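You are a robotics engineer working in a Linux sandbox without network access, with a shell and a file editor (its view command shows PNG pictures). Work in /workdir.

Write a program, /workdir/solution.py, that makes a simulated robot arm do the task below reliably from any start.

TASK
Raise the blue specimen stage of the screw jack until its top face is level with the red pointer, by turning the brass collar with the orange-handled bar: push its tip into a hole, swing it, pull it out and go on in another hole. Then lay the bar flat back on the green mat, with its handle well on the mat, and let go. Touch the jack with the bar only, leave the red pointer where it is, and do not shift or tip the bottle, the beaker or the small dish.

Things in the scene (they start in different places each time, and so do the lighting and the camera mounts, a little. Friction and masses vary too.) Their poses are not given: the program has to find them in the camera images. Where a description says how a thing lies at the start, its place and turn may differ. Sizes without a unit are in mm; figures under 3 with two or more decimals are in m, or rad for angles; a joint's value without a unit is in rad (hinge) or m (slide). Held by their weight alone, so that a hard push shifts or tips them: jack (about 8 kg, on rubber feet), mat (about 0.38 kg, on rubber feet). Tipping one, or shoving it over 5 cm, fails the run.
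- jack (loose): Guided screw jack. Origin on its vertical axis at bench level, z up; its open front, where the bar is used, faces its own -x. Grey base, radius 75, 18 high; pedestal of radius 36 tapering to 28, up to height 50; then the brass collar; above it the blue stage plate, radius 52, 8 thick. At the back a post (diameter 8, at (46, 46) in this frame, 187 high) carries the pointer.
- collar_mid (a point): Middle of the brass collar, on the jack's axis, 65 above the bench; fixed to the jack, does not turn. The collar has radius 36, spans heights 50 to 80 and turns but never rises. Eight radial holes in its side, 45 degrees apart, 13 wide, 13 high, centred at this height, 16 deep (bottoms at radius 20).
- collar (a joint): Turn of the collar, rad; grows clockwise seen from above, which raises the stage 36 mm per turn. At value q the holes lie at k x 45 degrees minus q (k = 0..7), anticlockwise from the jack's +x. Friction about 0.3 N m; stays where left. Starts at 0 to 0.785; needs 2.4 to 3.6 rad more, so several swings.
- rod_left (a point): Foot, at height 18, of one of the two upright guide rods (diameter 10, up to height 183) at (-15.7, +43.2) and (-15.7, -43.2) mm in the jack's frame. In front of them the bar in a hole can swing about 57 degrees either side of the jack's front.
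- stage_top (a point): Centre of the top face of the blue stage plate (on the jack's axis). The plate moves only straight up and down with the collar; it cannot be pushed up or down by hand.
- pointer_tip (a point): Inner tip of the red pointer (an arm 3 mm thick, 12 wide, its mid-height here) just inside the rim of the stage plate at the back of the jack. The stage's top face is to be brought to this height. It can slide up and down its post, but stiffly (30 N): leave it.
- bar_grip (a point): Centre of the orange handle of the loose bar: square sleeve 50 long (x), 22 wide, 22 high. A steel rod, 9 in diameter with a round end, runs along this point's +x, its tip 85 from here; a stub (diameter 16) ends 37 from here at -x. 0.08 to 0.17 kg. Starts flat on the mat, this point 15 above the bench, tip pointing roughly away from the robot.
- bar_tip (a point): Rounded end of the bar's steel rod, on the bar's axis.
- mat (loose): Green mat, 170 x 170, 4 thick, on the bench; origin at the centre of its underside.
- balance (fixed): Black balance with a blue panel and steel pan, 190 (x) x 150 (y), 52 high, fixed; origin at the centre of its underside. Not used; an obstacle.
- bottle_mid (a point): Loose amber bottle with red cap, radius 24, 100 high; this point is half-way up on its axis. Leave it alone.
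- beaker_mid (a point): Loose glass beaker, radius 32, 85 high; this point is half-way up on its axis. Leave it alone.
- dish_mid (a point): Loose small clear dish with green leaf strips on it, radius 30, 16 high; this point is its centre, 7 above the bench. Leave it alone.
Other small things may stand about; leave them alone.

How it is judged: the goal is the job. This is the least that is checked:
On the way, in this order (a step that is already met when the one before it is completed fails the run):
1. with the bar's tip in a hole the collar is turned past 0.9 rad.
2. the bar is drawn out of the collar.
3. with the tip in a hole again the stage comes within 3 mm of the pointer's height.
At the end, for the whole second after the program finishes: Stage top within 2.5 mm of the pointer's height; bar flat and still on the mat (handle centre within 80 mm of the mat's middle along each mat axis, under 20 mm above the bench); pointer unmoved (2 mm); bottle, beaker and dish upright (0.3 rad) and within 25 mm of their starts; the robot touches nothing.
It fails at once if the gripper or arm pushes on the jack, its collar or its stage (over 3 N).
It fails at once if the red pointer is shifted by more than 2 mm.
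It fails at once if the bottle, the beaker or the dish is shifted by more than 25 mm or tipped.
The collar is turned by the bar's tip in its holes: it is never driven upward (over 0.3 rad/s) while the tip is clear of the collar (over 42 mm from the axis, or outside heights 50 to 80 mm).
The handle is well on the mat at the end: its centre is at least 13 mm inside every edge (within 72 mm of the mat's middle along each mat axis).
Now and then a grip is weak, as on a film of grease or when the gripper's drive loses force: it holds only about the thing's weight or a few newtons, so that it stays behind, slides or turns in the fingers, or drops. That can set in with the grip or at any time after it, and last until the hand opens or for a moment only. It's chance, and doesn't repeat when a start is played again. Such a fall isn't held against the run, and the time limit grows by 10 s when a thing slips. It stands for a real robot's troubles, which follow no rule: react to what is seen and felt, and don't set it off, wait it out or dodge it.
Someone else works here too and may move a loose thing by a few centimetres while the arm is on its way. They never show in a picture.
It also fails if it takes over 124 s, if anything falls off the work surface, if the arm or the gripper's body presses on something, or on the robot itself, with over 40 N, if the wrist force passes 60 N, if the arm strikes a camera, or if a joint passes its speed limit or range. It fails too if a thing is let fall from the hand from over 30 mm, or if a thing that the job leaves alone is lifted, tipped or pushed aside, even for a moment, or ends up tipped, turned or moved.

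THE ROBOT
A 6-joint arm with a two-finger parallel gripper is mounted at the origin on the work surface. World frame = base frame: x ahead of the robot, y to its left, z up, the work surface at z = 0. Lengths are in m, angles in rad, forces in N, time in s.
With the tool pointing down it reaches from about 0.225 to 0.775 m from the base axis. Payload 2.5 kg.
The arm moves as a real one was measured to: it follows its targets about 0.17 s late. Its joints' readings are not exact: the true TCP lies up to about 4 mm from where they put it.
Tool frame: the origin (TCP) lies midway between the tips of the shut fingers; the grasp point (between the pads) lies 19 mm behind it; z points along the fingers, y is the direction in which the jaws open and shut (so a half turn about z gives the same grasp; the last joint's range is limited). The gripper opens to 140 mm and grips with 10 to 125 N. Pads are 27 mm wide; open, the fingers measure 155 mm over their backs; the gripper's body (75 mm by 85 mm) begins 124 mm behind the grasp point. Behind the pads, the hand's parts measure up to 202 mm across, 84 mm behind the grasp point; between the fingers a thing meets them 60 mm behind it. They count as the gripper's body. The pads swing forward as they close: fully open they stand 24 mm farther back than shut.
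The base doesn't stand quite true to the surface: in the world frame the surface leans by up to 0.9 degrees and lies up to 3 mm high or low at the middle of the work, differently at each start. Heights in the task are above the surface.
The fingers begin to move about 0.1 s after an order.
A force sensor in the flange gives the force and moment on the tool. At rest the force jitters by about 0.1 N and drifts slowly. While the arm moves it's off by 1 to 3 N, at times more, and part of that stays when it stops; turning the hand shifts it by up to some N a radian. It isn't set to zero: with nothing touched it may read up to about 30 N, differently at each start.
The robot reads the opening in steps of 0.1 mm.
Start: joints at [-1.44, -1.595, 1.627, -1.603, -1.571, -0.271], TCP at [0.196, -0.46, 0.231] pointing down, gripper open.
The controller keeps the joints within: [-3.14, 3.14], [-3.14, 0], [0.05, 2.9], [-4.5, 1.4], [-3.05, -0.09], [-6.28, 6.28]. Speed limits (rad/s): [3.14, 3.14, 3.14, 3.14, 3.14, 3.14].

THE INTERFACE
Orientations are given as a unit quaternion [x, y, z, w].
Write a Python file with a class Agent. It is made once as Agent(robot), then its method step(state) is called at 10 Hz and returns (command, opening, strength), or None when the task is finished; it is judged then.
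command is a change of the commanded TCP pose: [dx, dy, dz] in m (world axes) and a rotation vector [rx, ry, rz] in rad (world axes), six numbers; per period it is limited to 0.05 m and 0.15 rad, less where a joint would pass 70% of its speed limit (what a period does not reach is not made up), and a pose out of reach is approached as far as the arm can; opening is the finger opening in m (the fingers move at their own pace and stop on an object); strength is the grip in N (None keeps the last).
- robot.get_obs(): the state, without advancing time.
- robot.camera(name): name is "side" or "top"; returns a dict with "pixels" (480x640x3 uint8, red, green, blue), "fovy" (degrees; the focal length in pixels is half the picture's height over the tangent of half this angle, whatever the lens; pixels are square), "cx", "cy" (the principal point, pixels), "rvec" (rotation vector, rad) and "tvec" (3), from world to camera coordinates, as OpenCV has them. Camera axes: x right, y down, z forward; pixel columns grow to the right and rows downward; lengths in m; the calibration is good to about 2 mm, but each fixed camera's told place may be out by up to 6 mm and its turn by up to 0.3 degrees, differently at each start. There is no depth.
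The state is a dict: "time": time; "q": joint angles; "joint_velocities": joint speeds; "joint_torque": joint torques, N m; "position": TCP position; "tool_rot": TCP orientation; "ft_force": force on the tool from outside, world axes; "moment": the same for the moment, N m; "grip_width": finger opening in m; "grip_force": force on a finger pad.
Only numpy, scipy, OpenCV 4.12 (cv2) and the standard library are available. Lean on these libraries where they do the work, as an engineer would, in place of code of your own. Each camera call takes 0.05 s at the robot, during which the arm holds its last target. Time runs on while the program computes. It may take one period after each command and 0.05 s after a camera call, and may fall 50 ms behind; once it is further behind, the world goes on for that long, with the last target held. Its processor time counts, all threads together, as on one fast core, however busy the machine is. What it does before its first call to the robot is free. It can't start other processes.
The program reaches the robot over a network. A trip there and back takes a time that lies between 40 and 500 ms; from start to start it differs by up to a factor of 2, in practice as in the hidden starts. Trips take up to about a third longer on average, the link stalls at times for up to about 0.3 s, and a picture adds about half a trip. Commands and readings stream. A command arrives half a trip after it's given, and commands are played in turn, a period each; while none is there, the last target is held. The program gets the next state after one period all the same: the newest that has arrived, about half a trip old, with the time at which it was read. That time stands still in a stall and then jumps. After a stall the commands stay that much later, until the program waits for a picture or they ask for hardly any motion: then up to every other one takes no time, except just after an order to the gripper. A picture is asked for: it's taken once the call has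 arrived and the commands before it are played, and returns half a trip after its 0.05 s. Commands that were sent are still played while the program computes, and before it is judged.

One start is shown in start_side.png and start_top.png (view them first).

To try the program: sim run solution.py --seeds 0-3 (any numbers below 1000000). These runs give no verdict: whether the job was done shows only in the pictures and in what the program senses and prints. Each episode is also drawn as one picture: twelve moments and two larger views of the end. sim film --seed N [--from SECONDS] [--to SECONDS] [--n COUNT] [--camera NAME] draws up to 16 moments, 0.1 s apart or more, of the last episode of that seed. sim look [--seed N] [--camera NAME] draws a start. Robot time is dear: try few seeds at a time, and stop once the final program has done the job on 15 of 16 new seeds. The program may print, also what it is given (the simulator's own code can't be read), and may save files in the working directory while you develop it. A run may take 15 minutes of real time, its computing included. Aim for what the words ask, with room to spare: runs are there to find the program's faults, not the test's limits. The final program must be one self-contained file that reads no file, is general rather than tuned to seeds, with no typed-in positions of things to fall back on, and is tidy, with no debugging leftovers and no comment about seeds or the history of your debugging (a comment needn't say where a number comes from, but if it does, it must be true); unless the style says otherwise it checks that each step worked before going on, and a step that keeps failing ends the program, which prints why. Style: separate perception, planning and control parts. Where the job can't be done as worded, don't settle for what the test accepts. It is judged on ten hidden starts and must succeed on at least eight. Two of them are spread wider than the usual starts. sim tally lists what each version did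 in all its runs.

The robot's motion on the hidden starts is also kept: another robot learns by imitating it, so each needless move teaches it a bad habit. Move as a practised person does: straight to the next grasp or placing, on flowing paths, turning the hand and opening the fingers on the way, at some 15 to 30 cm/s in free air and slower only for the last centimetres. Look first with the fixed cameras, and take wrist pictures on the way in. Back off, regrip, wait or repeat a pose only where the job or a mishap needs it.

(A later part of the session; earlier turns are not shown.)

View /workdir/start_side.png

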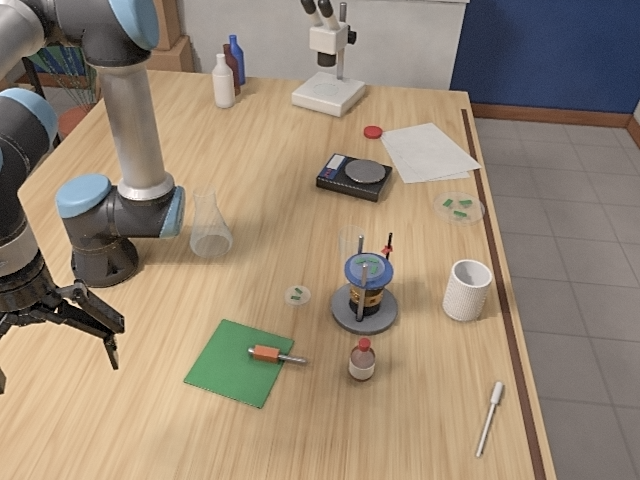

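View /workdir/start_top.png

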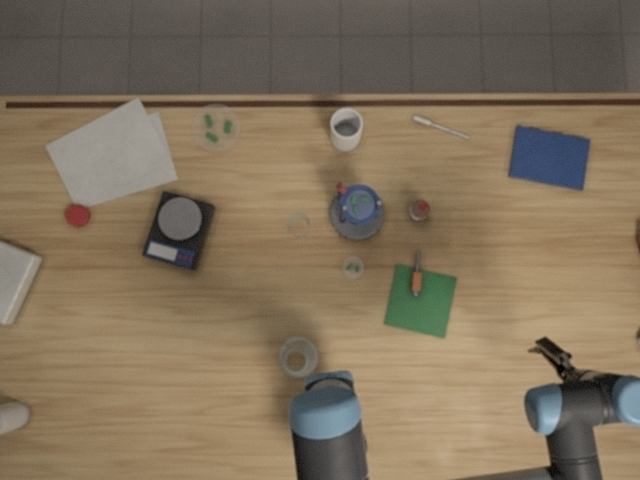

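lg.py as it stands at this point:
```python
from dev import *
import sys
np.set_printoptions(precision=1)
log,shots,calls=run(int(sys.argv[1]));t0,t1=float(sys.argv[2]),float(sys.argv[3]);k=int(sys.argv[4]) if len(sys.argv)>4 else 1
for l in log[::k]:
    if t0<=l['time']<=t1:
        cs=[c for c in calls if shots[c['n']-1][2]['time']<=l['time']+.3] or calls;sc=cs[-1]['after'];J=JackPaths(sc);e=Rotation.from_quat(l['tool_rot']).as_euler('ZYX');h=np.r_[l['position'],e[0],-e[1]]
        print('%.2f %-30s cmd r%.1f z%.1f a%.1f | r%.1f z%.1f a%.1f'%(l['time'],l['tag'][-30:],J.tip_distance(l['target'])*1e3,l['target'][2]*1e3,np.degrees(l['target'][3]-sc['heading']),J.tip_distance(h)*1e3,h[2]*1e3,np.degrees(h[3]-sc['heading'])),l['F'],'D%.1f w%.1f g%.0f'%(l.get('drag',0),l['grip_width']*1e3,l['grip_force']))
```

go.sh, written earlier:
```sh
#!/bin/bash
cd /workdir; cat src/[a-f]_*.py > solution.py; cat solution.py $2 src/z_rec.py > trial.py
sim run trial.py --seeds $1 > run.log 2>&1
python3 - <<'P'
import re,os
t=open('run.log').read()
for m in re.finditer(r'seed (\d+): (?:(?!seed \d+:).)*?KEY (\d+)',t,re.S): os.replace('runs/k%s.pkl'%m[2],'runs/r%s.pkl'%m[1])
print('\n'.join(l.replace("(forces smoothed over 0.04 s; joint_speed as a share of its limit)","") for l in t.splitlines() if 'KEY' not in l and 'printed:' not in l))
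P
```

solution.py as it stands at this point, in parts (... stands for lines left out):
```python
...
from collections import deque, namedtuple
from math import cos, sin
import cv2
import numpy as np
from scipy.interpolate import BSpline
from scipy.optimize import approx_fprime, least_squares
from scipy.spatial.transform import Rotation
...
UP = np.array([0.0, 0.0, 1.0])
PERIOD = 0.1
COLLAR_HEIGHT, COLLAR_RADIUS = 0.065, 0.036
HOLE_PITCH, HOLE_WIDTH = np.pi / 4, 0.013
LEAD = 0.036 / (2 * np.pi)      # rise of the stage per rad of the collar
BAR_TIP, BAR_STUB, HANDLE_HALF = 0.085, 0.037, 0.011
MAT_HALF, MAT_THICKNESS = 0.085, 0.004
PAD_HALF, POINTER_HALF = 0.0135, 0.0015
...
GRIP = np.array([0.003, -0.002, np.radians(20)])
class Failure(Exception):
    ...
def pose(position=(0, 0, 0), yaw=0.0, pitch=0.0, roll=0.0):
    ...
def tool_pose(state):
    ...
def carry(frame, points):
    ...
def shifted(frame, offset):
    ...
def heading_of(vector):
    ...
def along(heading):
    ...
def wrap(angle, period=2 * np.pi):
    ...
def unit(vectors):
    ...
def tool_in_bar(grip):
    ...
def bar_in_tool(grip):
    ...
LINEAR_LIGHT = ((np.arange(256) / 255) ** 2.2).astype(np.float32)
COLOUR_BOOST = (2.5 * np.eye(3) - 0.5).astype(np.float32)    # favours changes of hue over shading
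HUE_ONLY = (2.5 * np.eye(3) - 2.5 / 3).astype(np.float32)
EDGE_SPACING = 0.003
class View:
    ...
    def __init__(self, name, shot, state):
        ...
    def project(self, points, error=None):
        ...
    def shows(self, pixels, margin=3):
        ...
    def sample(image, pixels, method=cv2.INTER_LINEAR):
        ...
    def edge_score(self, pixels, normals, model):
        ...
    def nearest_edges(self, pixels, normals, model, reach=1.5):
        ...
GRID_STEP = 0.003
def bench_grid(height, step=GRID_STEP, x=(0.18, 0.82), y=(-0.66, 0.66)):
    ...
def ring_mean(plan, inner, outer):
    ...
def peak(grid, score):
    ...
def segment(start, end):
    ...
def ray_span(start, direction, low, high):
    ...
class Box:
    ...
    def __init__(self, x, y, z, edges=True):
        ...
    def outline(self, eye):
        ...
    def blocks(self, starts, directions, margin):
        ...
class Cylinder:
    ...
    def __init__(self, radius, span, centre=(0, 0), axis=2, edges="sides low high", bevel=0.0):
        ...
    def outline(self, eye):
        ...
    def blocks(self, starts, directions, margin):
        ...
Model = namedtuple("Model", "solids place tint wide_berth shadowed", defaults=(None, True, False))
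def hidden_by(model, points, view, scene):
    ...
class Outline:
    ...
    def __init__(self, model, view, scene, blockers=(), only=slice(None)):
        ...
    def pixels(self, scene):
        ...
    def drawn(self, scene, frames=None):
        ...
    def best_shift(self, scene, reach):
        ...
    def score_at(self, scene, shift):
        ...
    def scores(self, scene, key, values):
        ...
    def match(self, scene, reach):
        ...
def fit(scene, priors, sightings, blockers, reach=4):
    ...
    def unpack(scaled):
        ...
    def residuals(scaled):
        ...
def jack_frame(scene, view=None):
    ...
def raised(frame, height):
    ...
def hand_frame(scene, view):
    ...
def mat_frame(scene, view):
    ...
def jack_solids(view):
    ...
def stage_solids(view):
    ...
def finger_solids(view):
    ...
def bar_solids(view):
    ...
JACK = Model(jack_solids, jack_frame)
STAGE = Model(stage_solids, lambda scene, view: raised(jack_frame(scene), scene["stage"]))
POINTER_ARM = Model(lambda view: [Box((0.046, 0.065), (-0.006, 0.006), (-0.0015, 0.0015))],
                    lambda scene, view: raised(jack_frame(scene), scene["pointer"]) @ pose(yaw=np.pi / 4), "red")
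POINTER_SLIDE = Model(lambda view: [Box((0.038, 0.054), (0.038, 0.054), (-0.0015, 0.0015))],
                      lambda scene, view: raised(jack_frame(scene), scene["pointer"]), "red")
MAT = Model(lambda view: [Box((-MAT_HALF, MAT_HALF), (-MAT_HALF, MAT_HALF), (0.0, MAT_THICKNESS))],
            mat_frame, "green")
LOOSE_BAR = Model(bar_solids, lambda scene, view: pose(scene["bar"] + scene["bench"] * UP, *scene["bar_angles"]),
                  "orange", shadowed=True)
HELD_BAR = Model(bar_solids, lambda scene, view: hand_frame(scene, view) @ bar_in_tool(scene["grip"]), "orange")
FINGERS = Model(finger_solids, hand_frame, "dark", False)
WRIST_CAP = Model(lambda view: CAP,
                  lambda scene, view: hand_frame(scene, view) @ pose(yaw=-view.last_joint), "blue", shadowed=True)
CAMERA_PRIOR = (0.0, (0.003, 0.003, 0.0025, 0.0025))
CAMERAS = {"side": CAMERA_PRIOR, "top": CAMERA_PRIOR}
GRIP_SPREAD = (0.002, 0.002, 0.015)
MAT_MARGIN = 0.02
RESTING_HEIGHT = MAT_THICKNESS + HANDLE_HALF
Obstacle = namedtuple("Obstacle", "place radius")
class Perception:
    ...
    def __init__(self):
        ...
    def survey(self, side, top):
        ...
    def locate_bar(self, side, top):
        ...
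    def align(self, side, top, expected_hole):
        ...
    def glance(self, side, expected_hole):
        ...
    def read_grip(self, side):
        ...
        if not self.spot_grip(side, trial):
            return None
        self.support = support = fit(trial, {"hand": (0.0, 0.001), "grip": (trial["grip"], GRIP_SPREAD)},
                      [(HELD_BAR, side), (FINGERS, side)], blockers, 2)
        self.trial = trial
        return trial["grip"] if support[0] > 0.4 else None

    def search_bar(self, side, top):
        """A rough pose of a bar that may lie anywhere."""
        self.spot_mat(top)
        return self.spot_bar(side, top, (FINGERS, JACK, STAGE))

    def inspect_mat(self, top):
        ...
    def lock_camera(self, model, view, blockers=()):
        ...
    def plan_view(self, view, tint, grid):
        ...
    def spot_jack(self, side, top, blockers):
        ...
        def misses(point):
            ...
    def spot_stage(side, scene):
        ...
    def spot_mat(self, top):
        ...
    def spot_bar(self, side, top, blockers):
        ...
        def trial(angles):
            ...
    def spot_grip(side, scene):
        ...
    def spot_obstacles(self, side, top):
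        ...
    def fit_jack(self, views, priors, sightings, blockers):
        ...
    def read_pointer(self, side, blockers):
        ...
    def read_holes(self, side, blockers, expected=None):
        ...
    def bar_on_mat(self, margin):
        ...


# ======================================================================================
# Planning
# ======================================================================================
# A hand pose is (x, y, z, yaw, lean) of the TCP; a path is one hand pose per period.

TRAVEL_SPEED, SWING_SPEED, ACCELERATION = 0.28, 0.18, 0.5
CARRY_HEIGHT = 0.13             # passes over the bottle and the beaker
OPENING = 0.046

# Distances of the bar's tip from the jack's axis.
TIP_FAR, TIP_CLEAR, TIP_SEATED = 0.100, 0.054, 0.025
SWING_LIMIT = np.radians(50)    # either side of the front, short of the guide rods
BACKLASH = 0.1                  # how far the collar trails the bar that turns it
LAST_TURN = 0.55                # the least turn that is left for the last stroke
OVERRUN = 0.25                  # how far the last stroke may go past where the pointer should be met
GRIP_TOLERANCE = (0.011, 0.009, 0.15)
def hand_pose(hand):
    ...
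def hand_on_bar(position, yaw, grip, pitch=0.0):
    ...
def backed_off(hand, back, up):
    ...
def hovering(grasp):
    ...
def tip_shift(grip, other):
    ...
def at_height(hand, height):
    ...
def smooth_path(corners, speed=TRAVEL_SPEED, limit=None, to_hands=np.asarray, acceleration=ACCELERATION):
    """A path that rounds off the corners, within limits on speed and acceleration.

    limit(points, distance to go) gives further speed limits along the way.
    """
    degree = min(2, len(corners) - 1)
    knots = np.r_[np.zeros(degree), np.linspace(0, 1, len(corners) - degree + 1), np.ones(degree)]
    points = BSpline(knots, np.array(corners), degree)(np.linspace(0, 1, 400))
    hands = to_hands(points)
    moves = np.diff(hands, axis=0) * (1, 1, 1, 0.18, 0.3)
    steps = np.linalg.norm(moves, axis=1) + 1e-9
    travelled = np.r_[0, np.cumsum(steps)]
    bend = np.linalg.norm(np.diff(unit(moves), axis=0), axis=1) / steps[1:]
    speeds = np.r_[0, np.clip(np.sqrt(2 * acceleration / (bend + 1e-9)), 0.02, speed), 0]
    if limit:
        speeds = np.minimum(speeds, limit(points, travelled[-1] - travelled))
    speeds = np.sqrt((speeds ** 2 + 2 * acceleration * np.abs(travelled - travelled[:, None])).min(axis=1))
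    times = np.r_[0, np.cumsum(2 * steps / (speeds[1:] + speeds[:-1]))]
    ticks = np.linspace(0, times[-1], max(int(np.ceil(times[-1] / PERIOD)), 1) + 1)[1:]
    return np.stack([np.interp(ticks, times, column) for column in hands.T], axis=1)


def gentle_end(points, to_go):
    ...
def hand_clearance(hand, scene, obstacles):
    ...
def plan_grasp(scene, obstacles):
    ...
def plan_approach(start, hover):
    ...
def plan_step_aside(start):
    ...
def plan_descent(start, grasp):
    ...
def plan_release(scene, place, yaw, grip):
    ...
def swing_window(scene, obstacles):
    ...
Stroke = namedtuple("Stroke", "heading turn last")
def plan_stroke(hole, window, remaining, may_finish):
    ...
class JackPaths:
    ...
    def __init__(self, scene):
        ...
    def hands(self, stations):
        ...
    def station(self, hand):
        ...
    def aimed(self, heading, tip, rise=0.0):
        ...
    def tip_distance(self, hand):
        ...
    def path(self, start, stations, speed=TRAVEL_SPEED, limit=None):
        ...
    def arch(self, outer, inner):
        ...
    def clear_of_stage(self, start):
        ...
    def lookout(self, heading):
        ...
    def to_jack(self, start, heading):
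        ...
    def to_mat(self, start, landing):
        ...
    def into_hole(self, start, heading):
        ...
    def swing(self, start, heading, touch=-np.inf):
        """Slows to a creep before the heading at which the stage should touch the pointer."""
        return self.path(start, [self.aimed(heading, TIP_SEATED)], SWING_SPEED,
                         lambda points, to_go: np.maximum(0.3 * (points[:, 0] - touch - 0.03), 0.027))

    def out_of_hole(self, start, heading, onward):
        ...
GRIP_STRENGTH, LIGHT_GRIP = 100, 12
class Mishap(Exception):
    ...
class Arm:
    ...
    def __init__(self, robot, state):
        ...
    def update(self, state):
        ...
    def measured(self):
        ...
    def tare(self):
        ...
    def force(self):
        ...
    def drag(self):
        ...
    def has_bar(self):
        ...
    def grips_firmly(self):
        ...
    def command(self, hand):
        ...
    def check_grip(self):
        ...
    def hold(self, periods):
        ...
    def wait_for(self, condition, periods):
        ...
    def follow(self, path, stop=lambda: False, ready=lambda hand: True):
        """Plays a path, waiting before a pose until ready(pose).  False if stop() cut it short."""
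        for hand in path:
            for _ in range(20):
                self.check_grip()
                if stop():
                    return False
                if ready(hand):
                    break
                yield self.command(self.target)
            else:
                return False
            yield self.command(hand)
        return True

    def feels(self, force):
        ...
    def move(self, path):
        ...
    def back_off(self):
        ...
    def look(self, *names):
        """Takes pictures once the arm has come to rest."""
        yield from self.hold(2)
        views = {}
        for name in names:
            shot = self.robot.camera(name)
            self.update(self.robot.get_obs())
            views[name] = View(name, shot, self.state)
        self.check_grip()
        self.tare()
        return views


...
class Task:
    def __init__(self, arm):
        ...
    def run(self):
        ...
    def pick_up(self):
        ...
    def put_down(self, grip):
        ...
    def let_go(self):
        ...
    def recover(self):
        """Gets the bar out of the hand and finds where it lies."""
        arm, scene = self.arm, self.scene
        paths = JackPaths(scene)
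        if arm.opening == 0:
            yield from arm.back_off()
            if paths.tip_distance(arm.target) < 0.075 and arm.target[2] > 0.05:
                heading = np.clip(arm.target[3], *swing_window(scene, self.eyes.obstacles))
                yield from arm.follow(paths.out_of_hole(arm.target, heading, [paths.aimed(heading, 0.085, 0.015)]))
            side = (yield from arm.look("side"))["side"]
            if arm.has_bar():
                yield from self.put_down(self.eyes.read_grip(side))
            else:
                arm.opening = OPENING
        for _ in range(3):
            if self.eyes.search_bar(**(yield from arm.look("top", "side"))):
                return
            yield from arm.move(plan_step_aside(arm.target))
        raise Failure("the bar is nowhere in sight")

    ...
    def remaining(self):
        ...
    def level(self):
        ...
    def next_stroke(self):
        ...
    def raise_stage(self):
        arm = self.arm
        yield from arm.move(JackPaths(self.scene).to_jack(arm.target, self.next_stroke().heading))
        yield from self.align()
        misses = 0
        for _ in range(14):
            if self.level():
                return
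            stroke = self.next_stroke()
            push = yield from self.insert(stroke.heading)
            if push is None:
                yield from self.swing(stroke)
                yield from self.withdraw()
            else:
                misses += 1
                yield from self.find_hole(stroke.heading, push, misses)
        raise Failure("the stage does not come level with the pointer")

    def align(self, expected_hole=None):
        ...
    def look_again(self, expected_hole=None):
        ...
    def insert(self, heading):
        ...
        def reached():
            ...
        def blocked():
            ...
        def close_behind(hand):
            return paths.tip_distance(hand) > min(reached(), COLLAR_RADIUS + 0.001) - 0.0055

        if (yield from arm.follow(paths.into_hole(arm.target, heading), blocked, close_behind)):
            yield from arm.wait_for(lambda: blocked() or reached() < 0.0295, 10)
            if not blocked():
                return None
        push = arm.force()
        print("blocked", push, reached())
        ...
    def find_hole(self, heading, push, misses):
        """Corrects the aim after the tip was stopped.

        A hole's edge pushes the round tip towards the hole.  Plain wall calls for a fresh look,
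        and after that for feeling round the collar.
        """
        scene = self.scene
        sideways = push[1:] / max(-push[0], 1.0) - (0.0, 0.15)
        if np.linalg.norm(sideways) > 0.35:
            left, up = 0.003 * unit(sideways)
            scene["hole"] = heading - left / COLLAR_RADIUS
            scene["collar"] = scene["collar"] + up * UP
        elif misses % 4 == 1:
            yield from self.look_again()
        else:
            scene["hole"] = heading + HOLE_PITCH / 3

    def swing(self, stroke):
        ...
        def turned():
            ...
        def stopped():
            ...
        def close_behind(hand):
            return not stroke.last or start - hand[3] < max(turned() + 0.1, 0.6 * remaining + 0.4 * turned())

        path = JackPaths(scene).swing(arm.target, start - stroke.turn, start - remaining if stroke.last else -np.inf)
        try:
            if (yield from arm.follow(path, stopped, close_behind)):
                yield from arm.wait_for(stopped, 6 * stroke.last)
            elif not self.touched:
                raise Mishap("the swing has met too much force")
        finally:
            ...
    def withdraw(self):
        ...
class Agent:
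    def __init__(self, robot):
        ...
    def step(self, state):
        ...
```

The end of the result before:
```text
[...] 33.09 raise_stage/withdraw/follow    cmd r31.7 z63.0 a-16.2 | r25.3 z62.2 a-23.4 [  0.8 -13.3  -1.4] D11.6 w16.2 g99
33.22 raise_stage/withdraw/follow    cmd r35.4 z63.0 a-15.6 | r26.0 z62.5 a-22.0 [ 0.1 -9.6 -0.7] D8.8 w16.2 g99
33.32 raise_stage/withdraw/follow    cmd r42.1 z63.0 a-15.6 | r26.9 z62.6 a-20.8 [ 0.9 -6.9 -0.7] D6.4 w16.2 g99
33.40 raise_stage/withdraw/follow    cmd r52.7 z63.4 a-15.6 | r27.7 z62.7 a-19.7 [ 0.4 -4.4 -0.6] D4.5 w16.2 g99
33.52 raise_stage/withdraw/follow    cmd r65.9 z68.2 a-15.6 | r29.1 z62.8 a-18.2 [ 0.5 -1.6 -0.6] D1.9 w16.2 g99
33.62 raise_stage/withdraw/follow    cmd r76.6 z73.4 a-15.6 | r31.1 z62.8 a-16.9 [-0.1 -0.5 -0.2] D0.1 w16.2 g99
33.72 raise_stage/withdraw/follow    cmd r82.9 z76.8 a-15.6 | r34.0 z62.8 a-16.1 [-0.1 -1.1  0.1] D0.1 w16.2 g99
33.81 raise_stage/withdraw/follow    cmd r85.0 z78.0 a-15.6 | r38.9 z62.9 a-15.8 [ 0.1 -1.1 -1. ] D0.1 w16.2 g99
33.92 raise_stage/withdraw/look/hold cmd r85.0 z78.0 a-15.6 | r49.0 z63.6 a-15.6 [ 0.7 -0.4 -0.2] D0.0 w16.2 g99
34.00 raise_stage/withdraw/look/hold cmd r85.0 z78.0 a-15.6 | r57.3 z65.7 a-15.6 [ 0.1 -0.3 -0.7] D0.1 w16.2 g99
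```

```bash
cd /workdir && python3 - <<'E'
def sub(f,a,b):
    t=open(f).read(); assert t.count(a)==1,(f,a,t.count(a)); open(f,'w').write(t.replace(a,b))
A,C,D,E_,F=['src/%s.py'%n for n in('a_head','c_models','d_plan','e_control','f_task')]
sub(D,"(1, 1, 1, 0.18, 0.3)","(1, 1, 1, 0.23, 0.3)")
sub(D,"0.28, 0.18, 0.5","0.28, 0.22, 0.55")
sub(D,"np.maximum(0.3 * (points[:, 0] - touch - 0.03), 0.027)","np.maximum(0.36 * (points[:, 0] - touch - 0.03), 0.031)")
sub(E_,'''        self.check_grip()
        self.tare()
''','''        self.check_grip()
        self.tare()
        if np.linalg.norm(self.frame[:3, 3] - self.state["position"]) > 0.001:
            self.frame = tool_pose(self.state)    # some command was cut short; the next makes up for it
''')
sub(F,'''            yield from arm.back_off()
            if paths''','''            if paths''')
sub(F,'''            elif not self.touched:
''','''            elif not self.touched:
                yield from arm.back_off()
''')
sub(F,'''        yield from self.align()
        misses = 0
''','''        planned = self.scene["grip"]
        yield from self.align()
        self.eyes.correct_bench(planned)
        misses = 0
''')
sub(C,'''    def search_bar(self''','''    def correct_bench(self, planned_grip):
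        """A bar that sits higher in the fingers than planned has lain that much higher."""
        if self.bar_on_mat(0.005):
            self.scene["bench"] += np.clip(planned_grip[1] - self.scene["grip"][1], -0.005, 0.005)

    def search_bar(self''')
sub(F,'''            scene["collar"] = scene["collar"] + up * UP
''','''            scene["grip"] = scene["grip"] + (0, up, 0)
''')
sub(F,'''            if not blocked():
                return None
''','''            if not blocked():
                self.scene["grip"] = self.scene["grip"] + (0, 0.0004 * np.clip(np.trunc(arm.force()[2] / 2) * 2, -4, 4), 0)
                return None
''')
E
cat > fault.py <<'E'

_A0=Agent
class Agent(_A0):
    """dev: injects one fault, chosen per start from FAULTS"""
    n=0;fired=None
    def step(s,st):
        c=super().step(st)
        if c is None: return c
        g=s.commands; names=[]
        while g is not None and hasattr(g,'gi_code'): names.append(g.gi_code.co_name); g=g.gi_yieldfrom
        tag='/'.join(names[1:])
        where,count,kind,dur=FAULT
        if where in tag: s.n+=1
        if s.n==count and s.fired is None: s.fired=0;print('FAULT',st['time'],FAULT)
        if s.fired is not None and s.fired<dur:
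            s.fired+=1
            if kind=='open': return c[0],0.035,c[2]
            if kind=='weak': return c[0],c[1],10
        return c
E
ft(){ (cat fault.py; echo "FAULT=$2") > f.py; ./go.sh $1 f.py; }
ft 12 "('raise_stage/move',13,'open',3)"; ft 13 "('swing',12,'weak',30)"; ft 14 "('withdraw',1,'open',14)"
```

```text
seed 12: ran (23.3 s, 1.43 s of it while the program computed)
  peaks : {'wrist_N': 6.08, 'joint_speed': 0.48}
    locate True bench 0.0024 [0.0028 0.0001 0.    ] [ 0.0131 -0.      0.    ]
    FAULT 9.725 ('raise_stage/move', 13, 'open', 3)
    10.1 s: the grip has gone weak
    search_bar True [0.3617 0.4032 0.0033] [-0.4267 -0.1     0.    ] [-0.1633 -0.0227]
    locate True bench 0.0024 [ 0.0015  0.0012 -0.0028] [3.1909 0.2172 0.0044]
    14.7 s: the bar is not where it was
    search_bar True [0.3605 0.4012 0.0033] [2.6837 0.2    0.    ] [-0.1634 -0.0222]
    locate False bench 0.0024 [ 0.206  -0.2445  0.0207] [-0.2255 -0.445  -0.0018]
    20.6 s: the bar cannot be made out under the hand
    search_bar True [0.5579 0.1753 0.015 ] [ 2.328 -0.4    0.   ] [ 0.0334 -0.2563]
    Stopped: there is no room for the hand round the bar
seed 12 drawn, picture: /workdir/pics/film_30_12.png
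1 run
seed 13: ran (56.23 s, 2.06 s of it while the program computed)
  peaks : {'wrist_N': 21.72, 'joint_speed': 0.55}
    locate True bench 0.0007 [-0.009   0.0114  0.    ] [-0.0419 -0.      0.    ]
    align True [-0.0004 -0.0056  0.396 ] [0.5925 0.0311 0.0656] [0.92 0.82 0.88] rem 3.20 [0.1474 0.148 ] hole 0.01 1.72 ['bottle', 'beaker']
    FAULT 16.4083 ('swing', 12, 'weak', 30)
    18.4 s: the grip has gone weak
    search_bar True [0.4991 0.3705 0.0179] [-0.3382  0.      0.    ] [-0.0112  0.001 ]
    locate True bench 0.0037 [-0.0015  0.0013 -0.0029] [-0.0112 -0.      0.    ]
    align True [ 0.0027 -0.0019  0.4115] [0.5925 0.0292 0.0668] [0.95 0.69 0.82] rem 1.75 [0.1474 0.148  0.1475] hole 1.63 1.55 ['bottle', 'beaker']
    glance 0.1 [ 0.0021 -0.0014  0.4028] rem 0.64 hole 0.131 1.32
       expected 0.55 touched False drag 10.2
    glance 0.1 [ 0.0015 -0.0014  0.3915] rem -0.10 hole 0.097 1.54
       expected -0.23 touched True drag 10.2
    inspect_mat True [0.4991 0.3667 0.015 ] [-0.3427  0.      0.    ] [-0.012  -0.0006]
seed 13 drawn, picture: /workdir/pics/film_31_13.png
1 run
seed 14: ran (31.62 s, 2.27 s of it while the program computed)
  peaks : {'wrist_N': 57.69, 'joint_speed': 0.38}
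    locate True bench -0.0070 [ 0.0067  0.0064 -0.    ] [-0.0373  0.     -0.    ]
    8.3 s: the hand has met something
    search_bar True [ 0.5165 -0.2713  0.0062] [1.2776 0.     0.    ] [0.0398 0.0244]
    locate True bench -0.0031 [0.0012 0.003  0.0088] [-0.0261  0.     -0.    ]
    align True [ 0.0028 -0.0085  0.4112] [ 0.6848 -0.0703  0.0656] [0.9  0.69 1.  ] rem 2.62 [0.1474 0.1478] hole 0.00 1.96 ['bottle']
    FAULT 24.375 ('withdraw', 1, 'open', 14)
    24.9 s: the bar has left the fingers
    search_bar True [0.5929 0.0031 0.015 ] [-0.8982 -0.      0.    ] [0.12   0.2939]
    locate True bench 0.0019 [ 0.161  -0.0249 -0.0003] [ 3.8721  0.0002 -0.0003]
    Stopped: there is no room for the hand round the bar
seed 14 drawn, picture: /workdir/pics/film_32_14.png
1 run
```

View /workdir/pics/film_32_14.png

View /workdir/pics/film_30_12.png

```bash
cd /workdir && python3 lg.py 14 5 13 1 | cut -c1-150; python3 lg.py 13 15.5 26 2| cut -c1-150
```

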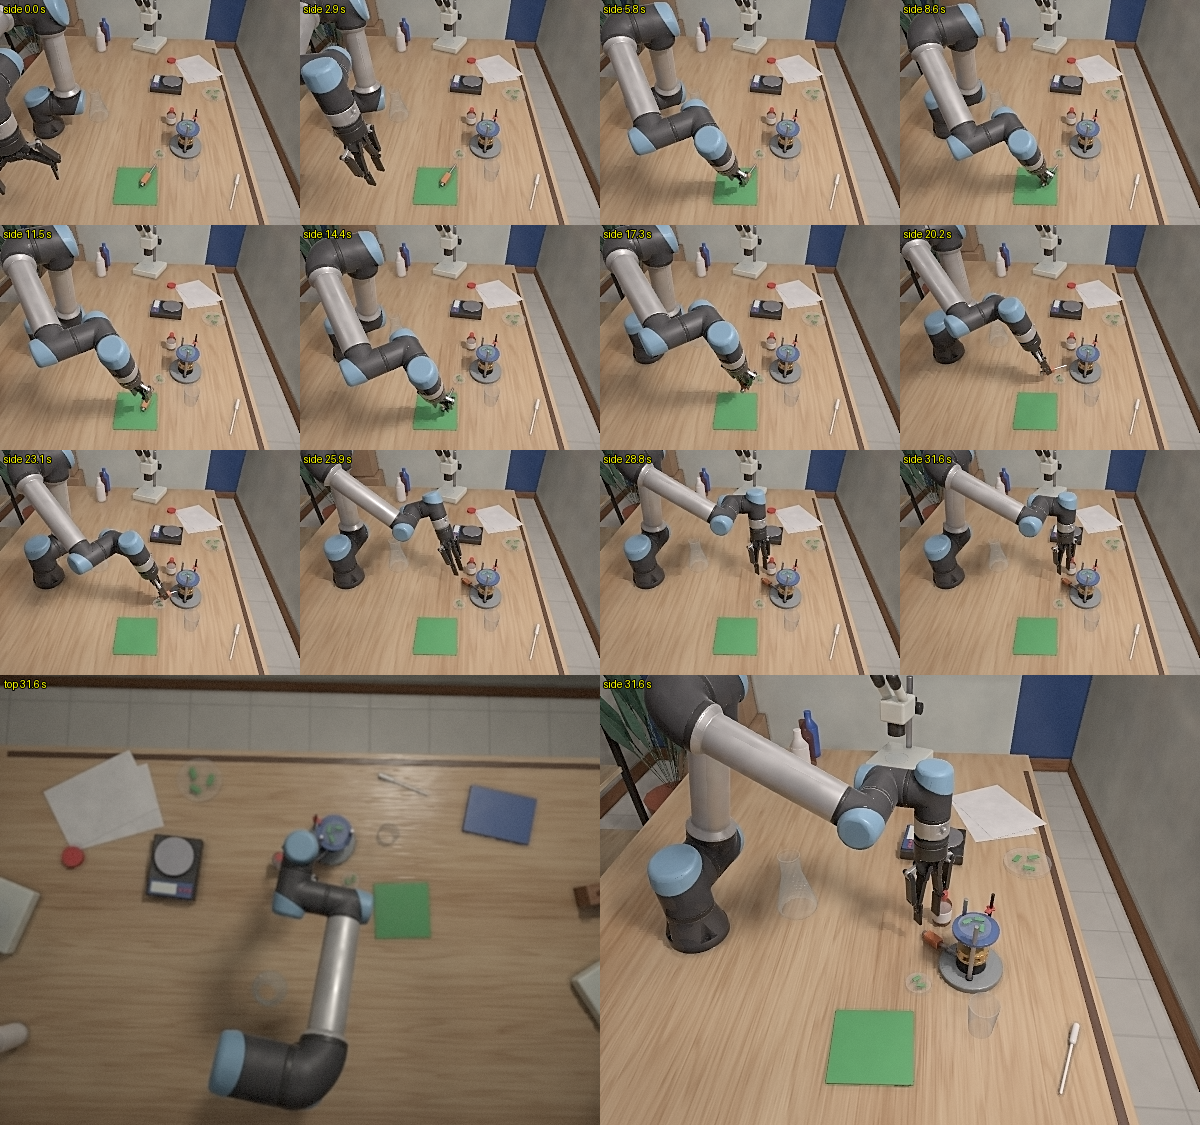

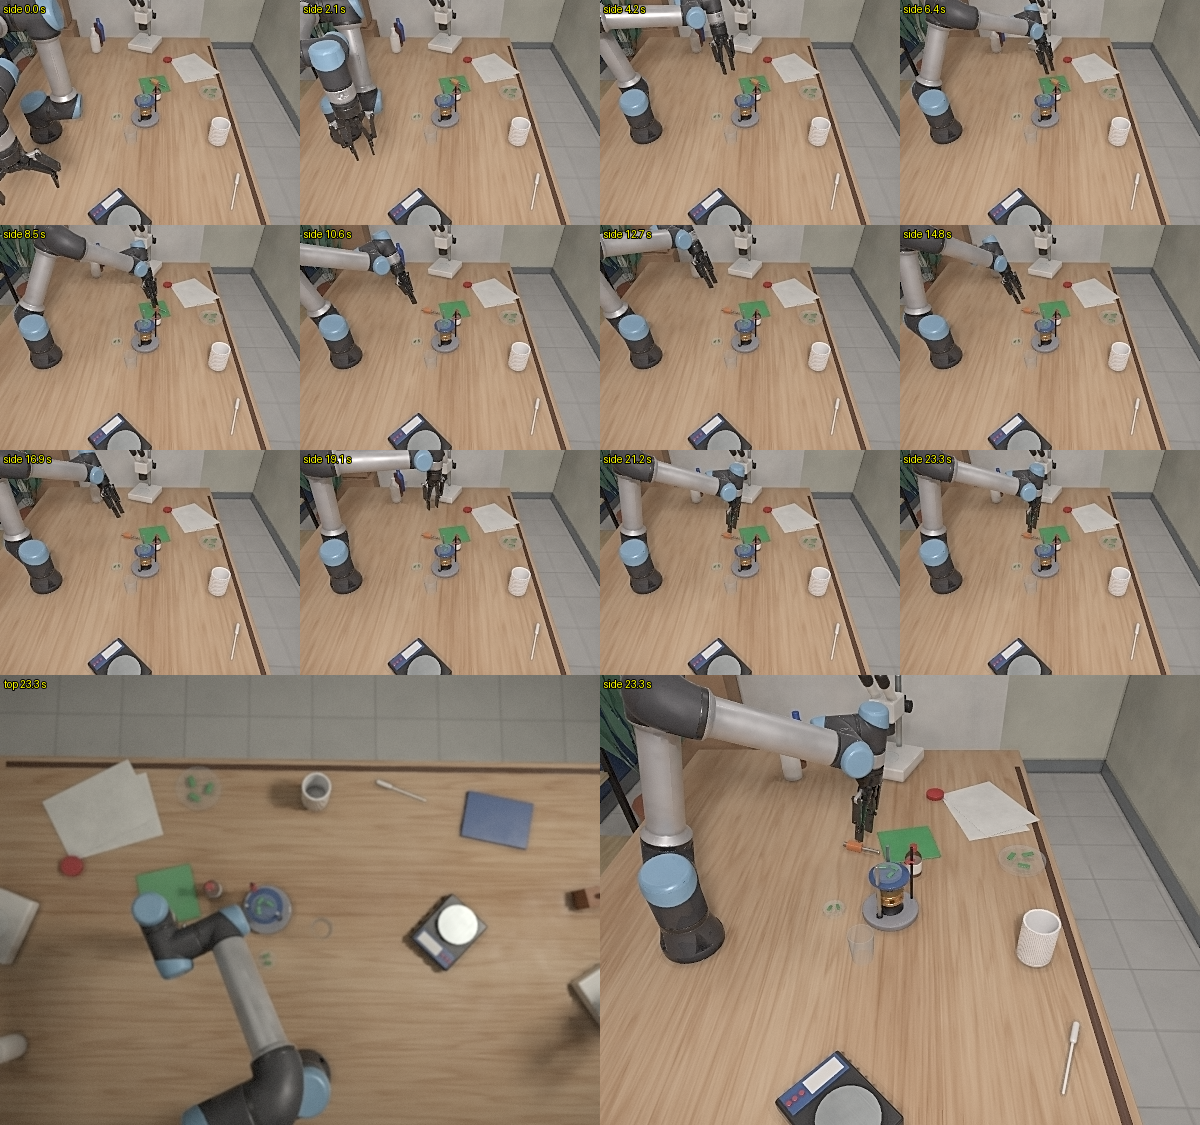

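```text
5.97 pick_up/follow                 cmd r209.1 z64.5 a51.5 | r217.5 z69.0 a52.2 [0.1 0.2 0.2] D-0.0 w46.0 g0
6.07 pick_up/follow                 cmd r199.0 z58.1 a50.7 | r217.5 z69.0 a52.2 [ 0.3 -0.  -0.5] D0.0 w46.0 g0
6.17 pick_up/follow                 cmd r190.1 z50.3 a50.1 | r217.5 z69.0 a52.2 [ 0.3 -0.1  0.1] D0.1 w46.0 g0
6.26 pick_up/follow                 cmd r184.8 z42.2 a50.1 | r217.1 z68.8 a52.2 [ 0.2  0.4 -0.2] D0.1 w46.0 g0
6.36 pick_up/follow                 cmd r181.2 z35.0 a50.1 | r215.0 z67.6 a52.0 [-1.2  0.6  0.3] D-0.0 w46.0 g0
6.45 pick_up/follow                 cmd r178.6 z29.1 a50.1 | r210.6 z65.2 a51.6 [ 0.   0.1 -0.2] D-0.0 w46.0 g0
6.58 pick_up/follow                 cmd r176.5 z24.3 a50.1 | r200.9 z58.8 a50.8 [-0.4 -0.5  0.4] D-0.0 w46.0 g0
6.67 pick_up/follow                 cmd r174.9 z20.4 a50.1 | r192.9 z51.7 a50.4 [1.1 0.3 0.3] D0.1 w46.0 g0
6.78 pick_up/follow                 cmd r173.6 z17.3 a50.1 | r186.9 z44.1 a50.2 [ 0.1 -0.  -0.3] D0.0 w46.0 g0
6.88 pick_up/follow                 cmd r172.6 z14.7 a50.1 | r183.0 z37.8 a50.1 [-0.4  0.6 -0.4] D-0.0 w46.0 g0
6.97 pick_up/follow                 cmd r171.7 z12.6 a50.1 | r180.4 z32.8 a50.1 [-0.1  0.7  0.2] D-0.0 w46.0 g0
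7.08 pick_up/follow                 cmd r171.1 z10.9 a50.1 | r177.9 z27.3 a50.1 [-0.6  0.3 -0.8] D0.0 w46.0 g0
7.17 pick_up/follow                 cmd r170.5 z9.5 a50.1 | r176.1 z23.3 a50.1 [-0.4 -0.4  0.1] D0.1 w46.0 g0
7.27 pick_up/follow                 cmd r170.1 z8.4 a50.1 | r174.6 z19.6 a50.1 [-0.9 -0.  -0.6] D-0.0 w46.0 g0
7.37 pick_up/follow                 cmd r169.7 z7.5 a50.1 | r173.3 z16.6 a50.1 [-0.1  0.3 -0.3] D0.0 w46.0 g0
7.45 pick_up/follow                 cmd r169.5 z7.0 a50.1 | r172.5 z14.5 a50.1 [-0.5  0.6 -0.6] D-0.0 w46.0 g0
7.57 pick_up/hold                   cmd r169.5 z7.0 a50.1 | r171.6 z12.2 a50.1 [-0.3  0.6 -0.9] D0.1 w46.0 g0
7.62 pick_up/hold                   cmd r169.5 z7.0 a50.1 | r171.2 z11.2 a50.1 [-0.3  0.9 -0.7] D0.0 w46.0 g0
7.76 pick_up/hold                   cmd r169.5 z7.0 a50.1 | r170.7 z9.9 a50.1 [-4.   6.  15.6] D-2.8 w46.0 g8
7.86 pick_up/wait_for               cmd r169.5 z7.0 a50.1 | r170.6 z9.5 a50.1 [-6.8 12.  27.8] D-5.7 w46.0 g14
7.96 pick_up/wait_for               cmd r169.5 z7.0 a50.1 | r170.5 z9.3 a50.1 [-7.6 15.3 36. ] D-7.7 w46.0 g18
8.07 pick_up/wait_for               cmd r169.5 z7.0 a50.1 | r170.4 z10.0 a50.1 [-9.1 24.  56.3] D-11.1 w26.0 g28
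8.18 ise_stage/move/back_off/follow cmd r170.5 z9.3 a50.1 | r170.4 z10.6 a50.1 [-9.  14.5 55.1] D-6.7 w17.5 g127
8.27 recover/look/hold              cmd r170.5 z9.3 a50.1 | r170.4 z10.6 a50.1 [-8.5 15.  55.1] D-6.7 w17.5 g127
8.38 recover/look/hold              cmd r170.5 z9.3 a50.1 | r170.4 z10.6 a50.1 [-8.4 14.9 55.5] D-6.9 w17.5 g127
8.47 recover/put_down/follow        cmd r169.8 z11.7 a50.1 | r170.4 z10.6 a50.1 [0. 0. 0.] D0.0 w17.5 g127
9.10 recover/put_down/follow        cmd r167.5 z18.8 a50.1 | r170.7 z11.2 a50.1 [ 0.2  0.2 -0.3] D0.1 w17.4 g116
9.20 recover/put_down/follow        cmd r163.9 z30.7 a50.1 | r170.7 z11.2 a50.1 [ 0.3 -0.1 -0.4] D0.1 w17.4 g116
9.31 recover/put_down/follow        cmd r160.1 z43.3 a50.1 | r170.7 z11.2 a50.1 [ 0.3  0.  -0.4] D0.1 w17.6 g110
9.40 recover/put_down/follow        cmd r158.0 z51.5 a50.1 | r170.6 z11.3 a50.1 [-1.2 -2.7 -4.3] D1.5 w17.7 g108
9.50 recover/put_down/hold          cmd r158.0 z51.5 a50.1 | r170.3 z11.9 a50.1 [ -2.8  -8.6 -22.3] D3.9 w17.6 g93
9.60 recover/put_down/let_go/hold   cmd r158.0 z51.5 a50.1 | r168.1 z15.2 a50.0 [  3.1  -4.5 -30.2] D1.9 w21.0 g19
9.68 recover/put_down/let_go/hold   cmd r158.0 z51.5 a50.1 | r166.0 z21.6 a50.0 [  3.4  -6.  -30.2] D1.8 w21.0 g19
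9.82 recover/put_down/let_go/hold   cmd r158.0 z51.5 a50.1 | r161.4 z36.9 a50.0 [  3.1  -5.9 -29.8] D1.7 w21.0 g19
9.92 recover/put_down/let_go/follow cmd r158.8 z53.4 a50.1 | r159.2 z44.9 a50.0 [  3.3  -4.3 -29.5] D1.9 w21.0 g19
10.02 recover/put_down/let_go/follow cmd r161.4 z59.3 a50.1 | r158.3 z48.1 a50.0 [  2.9  -4.9 -28.3] D1.9 w25.1 g0
10.11 recover/put_down/let_go/follow cmd r166.2 z68.8 a50.1 | r158.0 z49.1 a50.0 [  3.3  -5.7 -28. ] D1.9 w45.2 g0
10.18 recover/put_down/let_go/follow cmd r174.3 z81.3 a50.1 | r157.9 z49.4 a50.0 [  2.7  -5.2 -28.1] D1.8 w46.0 g0
10.29 recover/put_down/let_go/follow cmd r183.6 z92.9 a50.1 | r158.0 z49.7 a50.0 [  2.9  -5.1 -28.3] D1.8 w46.0 g0
10.40 recover/put_down/let_go/follow cmd r190.8 z100.6 a50.1 | r158.5 z51.2 a50.0 [  2.4  -5.2 -28.7] D1.7 w46.0 g0
10.52 recover/put_down/let_go/follow cmd r195.4 z105.0 a50.1 | r160.8 z56.2 a50.0 [  2.7  -5.8 -28.2] D1.9 w46.0 g0
10.61 recover/put_down/let_go/follow cmd r197.0 z106.5 a50.1 | r164.6 z63.4 a50.0 [  2.9  -5.1 -28.5] D1.8 w46.0 g0
10.71 recover/look/hold              cmd r197.0 z106.5 a50.1 | r171.1 z74.0 a50.0 [  3.4  -5.9 -28.7] D1.8 w46.0 g0
10.82 recover/look/hold              cmd r197.0 z106.5 a50.1 | r179.8 z85.8 a50.0 [  3.3  -6.  -28.3] D1.9 w46.0 g0
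10.92 pick_up/move/follow            cmd r197.2 z104.8 a50.4 | r187.1 z94.5 a50.0 [0. 0. 0.] D0.0 w46.0 g0
12.07 pick_up/move/follow            cmd r198.0 z99.8 a51.4 | r196.8 z104.6 a50.0 [-0.2 -0.3 -0.3] D-0.1 w46.0 g0
12.16 pick_up/move/follow            cmd r199.3 z91.5 a53.1 | r196.8 z104.6 a50.0 [-0.1  0.1 -0.1] D-0.1 w46.0 g0
12.28 pick_up/move/follow            cmd r201.1 z79.9 a55.4 | r196.8 z104.6 a50.0 [-0.3  0.  -0.6] D0.1 w46.0 g0
12.35 pick_up/move/follow            cmd r202.9 z68.2 a57.8 | r196.8 z104.6 a50.1 [-0.2 -0.2 -0. ] D0.0 w46.0 g0
12.47 pick_up/move/follow            cmd r204.2 z59.9 a59.5 | r197.1 z104.1 a50.4 [ 0.1 -0.1  0.8] D0.0 w46.0 g0
12.57 pick_up/move/follow            cmd r205.0 z54.9 a60.5 | r197.8 z100.6 a51.3 [-0.  -0.6  0.9] D-0.0 w46.0 g0
12.67 pick_up/move/follow            cmd r205.3 z53.3 a60.8 | r198.9 z94.4 a52.6 [-0.8  0.2  2.3] D-0.1 w46.0 g0
12.78 pick_up/look/hold              cmd r205.3 z53.3 a60.8 | r200.5 z84.2 a54.6 [1.1 0.  2. ] D0.1 w46.0 g0
12.88 pick_up/look/hold              cmd r205.3 z53.3 a60.8 | r202.1 z73.9 a56.6 [ 0.7 -0.6  0.7] D-0.0 w46.0 g0
12.97 pick_up/follow                 cmd r203.1 z54.2 a60.6 | r203.4 z65.5 a58.3 [0. 0. 0.] D0.0 w46.0 g0
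15.71 raise_stage/swing/follow       cmd r25.0 z60.0 a28.0 | r25.5 z59.7 a42.2 [ 0.2  0.6 -0.4] D-1.7 w16.5 g99
15.91 raise_stage/swing/follow       cmd r25.0 z60.0 a18.3 | r25.0 z59.8 a39.1 [ 0.8 -0.2 -0.1] D-0.0 w16.5 g99
16.08 raise_stage/swing/follow       cmd r25.0 z60.0 a8.5 | r24.8 z59.7 a32.8 [-0.5 -3.3  0. ] D2.5 w16.5 g99
16.31 raise_stage/swing/follow       cmd r25.0 z60.0 a-1.3 | r24.9 z59.7 a22.2 [-2.6 -9.5 -1.3] D10.3 w16.5 g99
16.51 raise_stage/swing/follow       cmd r25.0 z60.0 a-11.0 | r24.9 z59.5 a12.4 [-3.8 -8.7  0.4] D10.4 w16.5 g99
16.71 raise_stage/swing/follow       cmd r25.0 z60.0 a-20.8 | r25.0 z59.2 a2.7 [-2.7 -9.4 -0.7] D10.4 w18.5 g65
16.91 raise_stage/swing/follow       cmd r25.0 z60.0 a-30.6 | r25.0 z59.1 a-7.1 [-2.1 -9.2  1.4] D10.5 w18.5 g65
17.11 raise_stage/swing/follow       cmd r25.0 z60.0 a-40.3 | r24.8 z59.0 a-16.9 [-5.2 -9.5 -0.5] D10.3 w18.5 g65
17.31 raise_stage/swing/follow       cmd r25.0 z60.0 a-47.6 | r24.7 z59.0 a-26.6 [-5.  -8.6 -0.4] D10.2 w18.5 g65
17.50 raise_stage/swing/follow       cmd r25.0 z60.0 a-50.0 | r24.6 z59.0 a-35.9 [-5.7 -9.6 -1.1] D9.9 w18.5 g65
17.70 raise_stage/withdraw/follow    cmd r26.3 z60.0 a-48.4 | r24.6 z59.0 a-44.3 [-2.8 -8.3 -2. ] D9.5 w18.5 g65
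17.89 raise_stage/withdraw/follow    cmd r28.6 z60.0 a-46.2 | r24.7 z59.1 a-48.7 [-2.5 -8.7 -0.5] D9.2 w18.5 g65
18.06 raise_stage/withdraw/follow    cmd r33.1 z60.0 a-44.4 | r25.1 z59.2 a-49.2 [-2.1 -7.8  0.8] D8.3 w18.5 g65
18.29 raise_stage/withdraw/follow    cmd r46.2 z60.0 a-44.3 | r27.2 z59.5 a-47.3 [-2.7 -5.1 -0.6] D5.8 w18.9 g58
18.51 recover/follow                 cmd r37.7 z60.0 a-44.3 | r29.8 z59.8 a-45.6 [-2.3 -0.2 -0.4] D1.1 w21.6 g10
18.71 recover/follow                 cmd r36.3 z60.0 a-44.3 | r36.6 z59.9 a-44.5 [-2.7  1.5 -0.5] D-0.4 w21.4 g10
18.91 recover/follow                 cmd r54.1 z60.8 a-44.3 | r42.9 z59.9 a-44.3 [-4.   1.4 -0.1] D-0.4 w21.4 g10
19.10 recover/follow                 cmd r77.1 z70.7 a-44.3 | r36.5 z59.9 a-44.3 [-2.5  1.4 -0.2] D-0.3 w21.4 g10
19.31 recover/follow                 cmd r85.0 z75.0 a-44.3 | r41.7 z59.9 a-44.3 [-2.3  1.7  0.7] D-0.3 w21.4 g10
19.50 recover/look/hold              cmd r85.0 z75.0 a-44.3 | r60.3 z63.6 a-44.3 [-2.7  1.7 -0.8] D-0.4 w21.4 g10
20.23 recover/put_down/move/follow   cmd r90.2 z84.1 a-43.7 | r85.1 z74.8 a-44.3 [-0.  -0.2  0.3] D-0.0 w15.5 g104
20.43 recover/put_down/move/follow   cmd r109.2 z107.6 a-41.1 | r85.1 z74.9 a-44.3 [ 0.8 -0.1 -0.3] D-0.1 w15.5 g104
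20.62 recover/put_down/move/follow   cmd r146.3 z129.4 a-34.9 | r88.3 z80.3 a-43.9 [ 0.7 -0.8 -1.7] D-0.1 w15.5 g104
20.82 recover/put_down/move/follow   cmd r186.8 z135.0 a-27.3 | r102.3 z98.8 a-42.0 [ 0.6 -0.3 -0.8] D0.1 w15.5 g104
21.02 recover/put_down/move/follow   cmd r226.0 z132.0 a-19.7 | r132.5 z121.5 a-37.2 [ 1.3 -0.7 -0.2] D0.1 w15.5 g104
21.23 recover/put_down/move/follow   cmd r255.3 z120.2 a-14.0 | r171.5 z132.8 a-30.1 [ 0.7 -0.6  0.3] D0.3 w15.5 g104
21.43 recover/put_down/move/follow   cmd r265.1 z93.5 a-12.1 | r210.9 z133.0 a-22.5 [-0.2 -2.1 -0.3] D0.2 w15.5 g104
21.51 recover/put_down/move/follow   cmd r267.9 z65.7 a-11.5 | r226.2 z130.6 a-19.5 [ 0.3 -1.6 -0.6] D0.2 w15.5 g104
21.82 recover/put_down/move/follow   cmd r268.7 z47.7 a-11.4 | r259.1 z111.9 a-13.2 [ 0.9 -1.1 -0.3] D0.2 w15.5 g104
22.02 recover/put_down/move/follow   cmd r269.0 z36.0 a-11.3 | r262.4 z105.5 a-12.6 [ 0.9 -1.6  1.1] D0.4 w15.5 g104
22.22 recover/put_down/follow        cmd r269.1 z28.4 a-11.3 | r266.3 z81.7 a-11.9 [ 1.8 -1.2  0.3] D0.4 w15.5 g104
22.43 recover/put_down/follow        cmd r269.1 z23.5 a-11.3 | r268.2 z57.9 a-11.5 [-0.1 -1.  -0.2] D0.4 w15.5 g104
22.62 recover/put_down/follow        cmd r269.1 z20.4 a-11.3 | r268.8 z42.6 a-11.3 [-0.2 -1.9 -0.2] D0.3 w15.5 g104
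22.82 recover/put_down/follow        cmd r269.1 z18.8 a-11.3 | r269.0 z33.0 a-11.3 [ 1.3 -0.3  0.5] D0.5 w15.5 g104
23.02 recover/put_down/hold          cmd r269.1 z18.3 a-11.3 | r269.1 z26.4 a-11.3 [-0.  -1.1 -0.2] D0.4 w15.5 g104
23.07 recover/put_down/let_go/hold   cmd r269.1 z18.3 a-11.3 | r269.1 z25.2 a-11.3 [ 0.8 -0.6 -0.6] D0.4 w15.5 g104
23.43 recover/put_down/let_go/follow cmd r269.6 z20.2 a-11.3 | r269.2 z20.8 a-11.3 [-3.2 -4.1 16.4] D1.8 w15.5 g106
23.62 recover/put_down/let_go/follow cmd r274.2 z35.6 a-11.3 | r269.3 z20.4 a-11.4 [ 3.2 -1.8  9.3] D0.5 w21.6 g12
23.71 recover/put_down/let_go/follow cmd r285.2 z59.7 a-11.3 | r269.2 z18.6 a-11.3 [ 0.7 -1.9  1.2] D0.4 w43.8 g0
24.02 recover/put_down/let_go/follow cmd r293.0 z71.8 a-11.3 | r269.8 z21.1 a-11.3 [ 1.  -1.8 -0.1] D0.3 w46.0 g0
24.23 recover/look/hold              cmd r294.0 z73.3 a-11.3 | r273.5 z33.1 a-11.3 [ 0.6 -1.4 -0.1] D0.4 w46.0 g0
24.43 pick_up/move/follow            cmd r293.4 z73.8 a-11.2 | r282.9 z54.6 a-11.3 [0. 0. 0.] D0.0 w46.0 g0
25.59 pick_up/move/follow            cmd r289.5 z76.8 a-10.7 | r294.0 z73.3 a-11.3 [ 0.3 -0.5  0.5] D0.1 w46.0 g0
25.79 pick_up/look/hold              cmd r288.9 z77.2 a-10.6 | r293.6 z73.5 a-11.2 [-0.6 -0.   0.6] D0.0 w46.0 g0
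25.97 pick_up/follow                 cmd r287.9 z75.4 a-10.7 | r291.2 z75.4 a-10.9 [0. 0. 0.] D0.0 w46.0 g0
```

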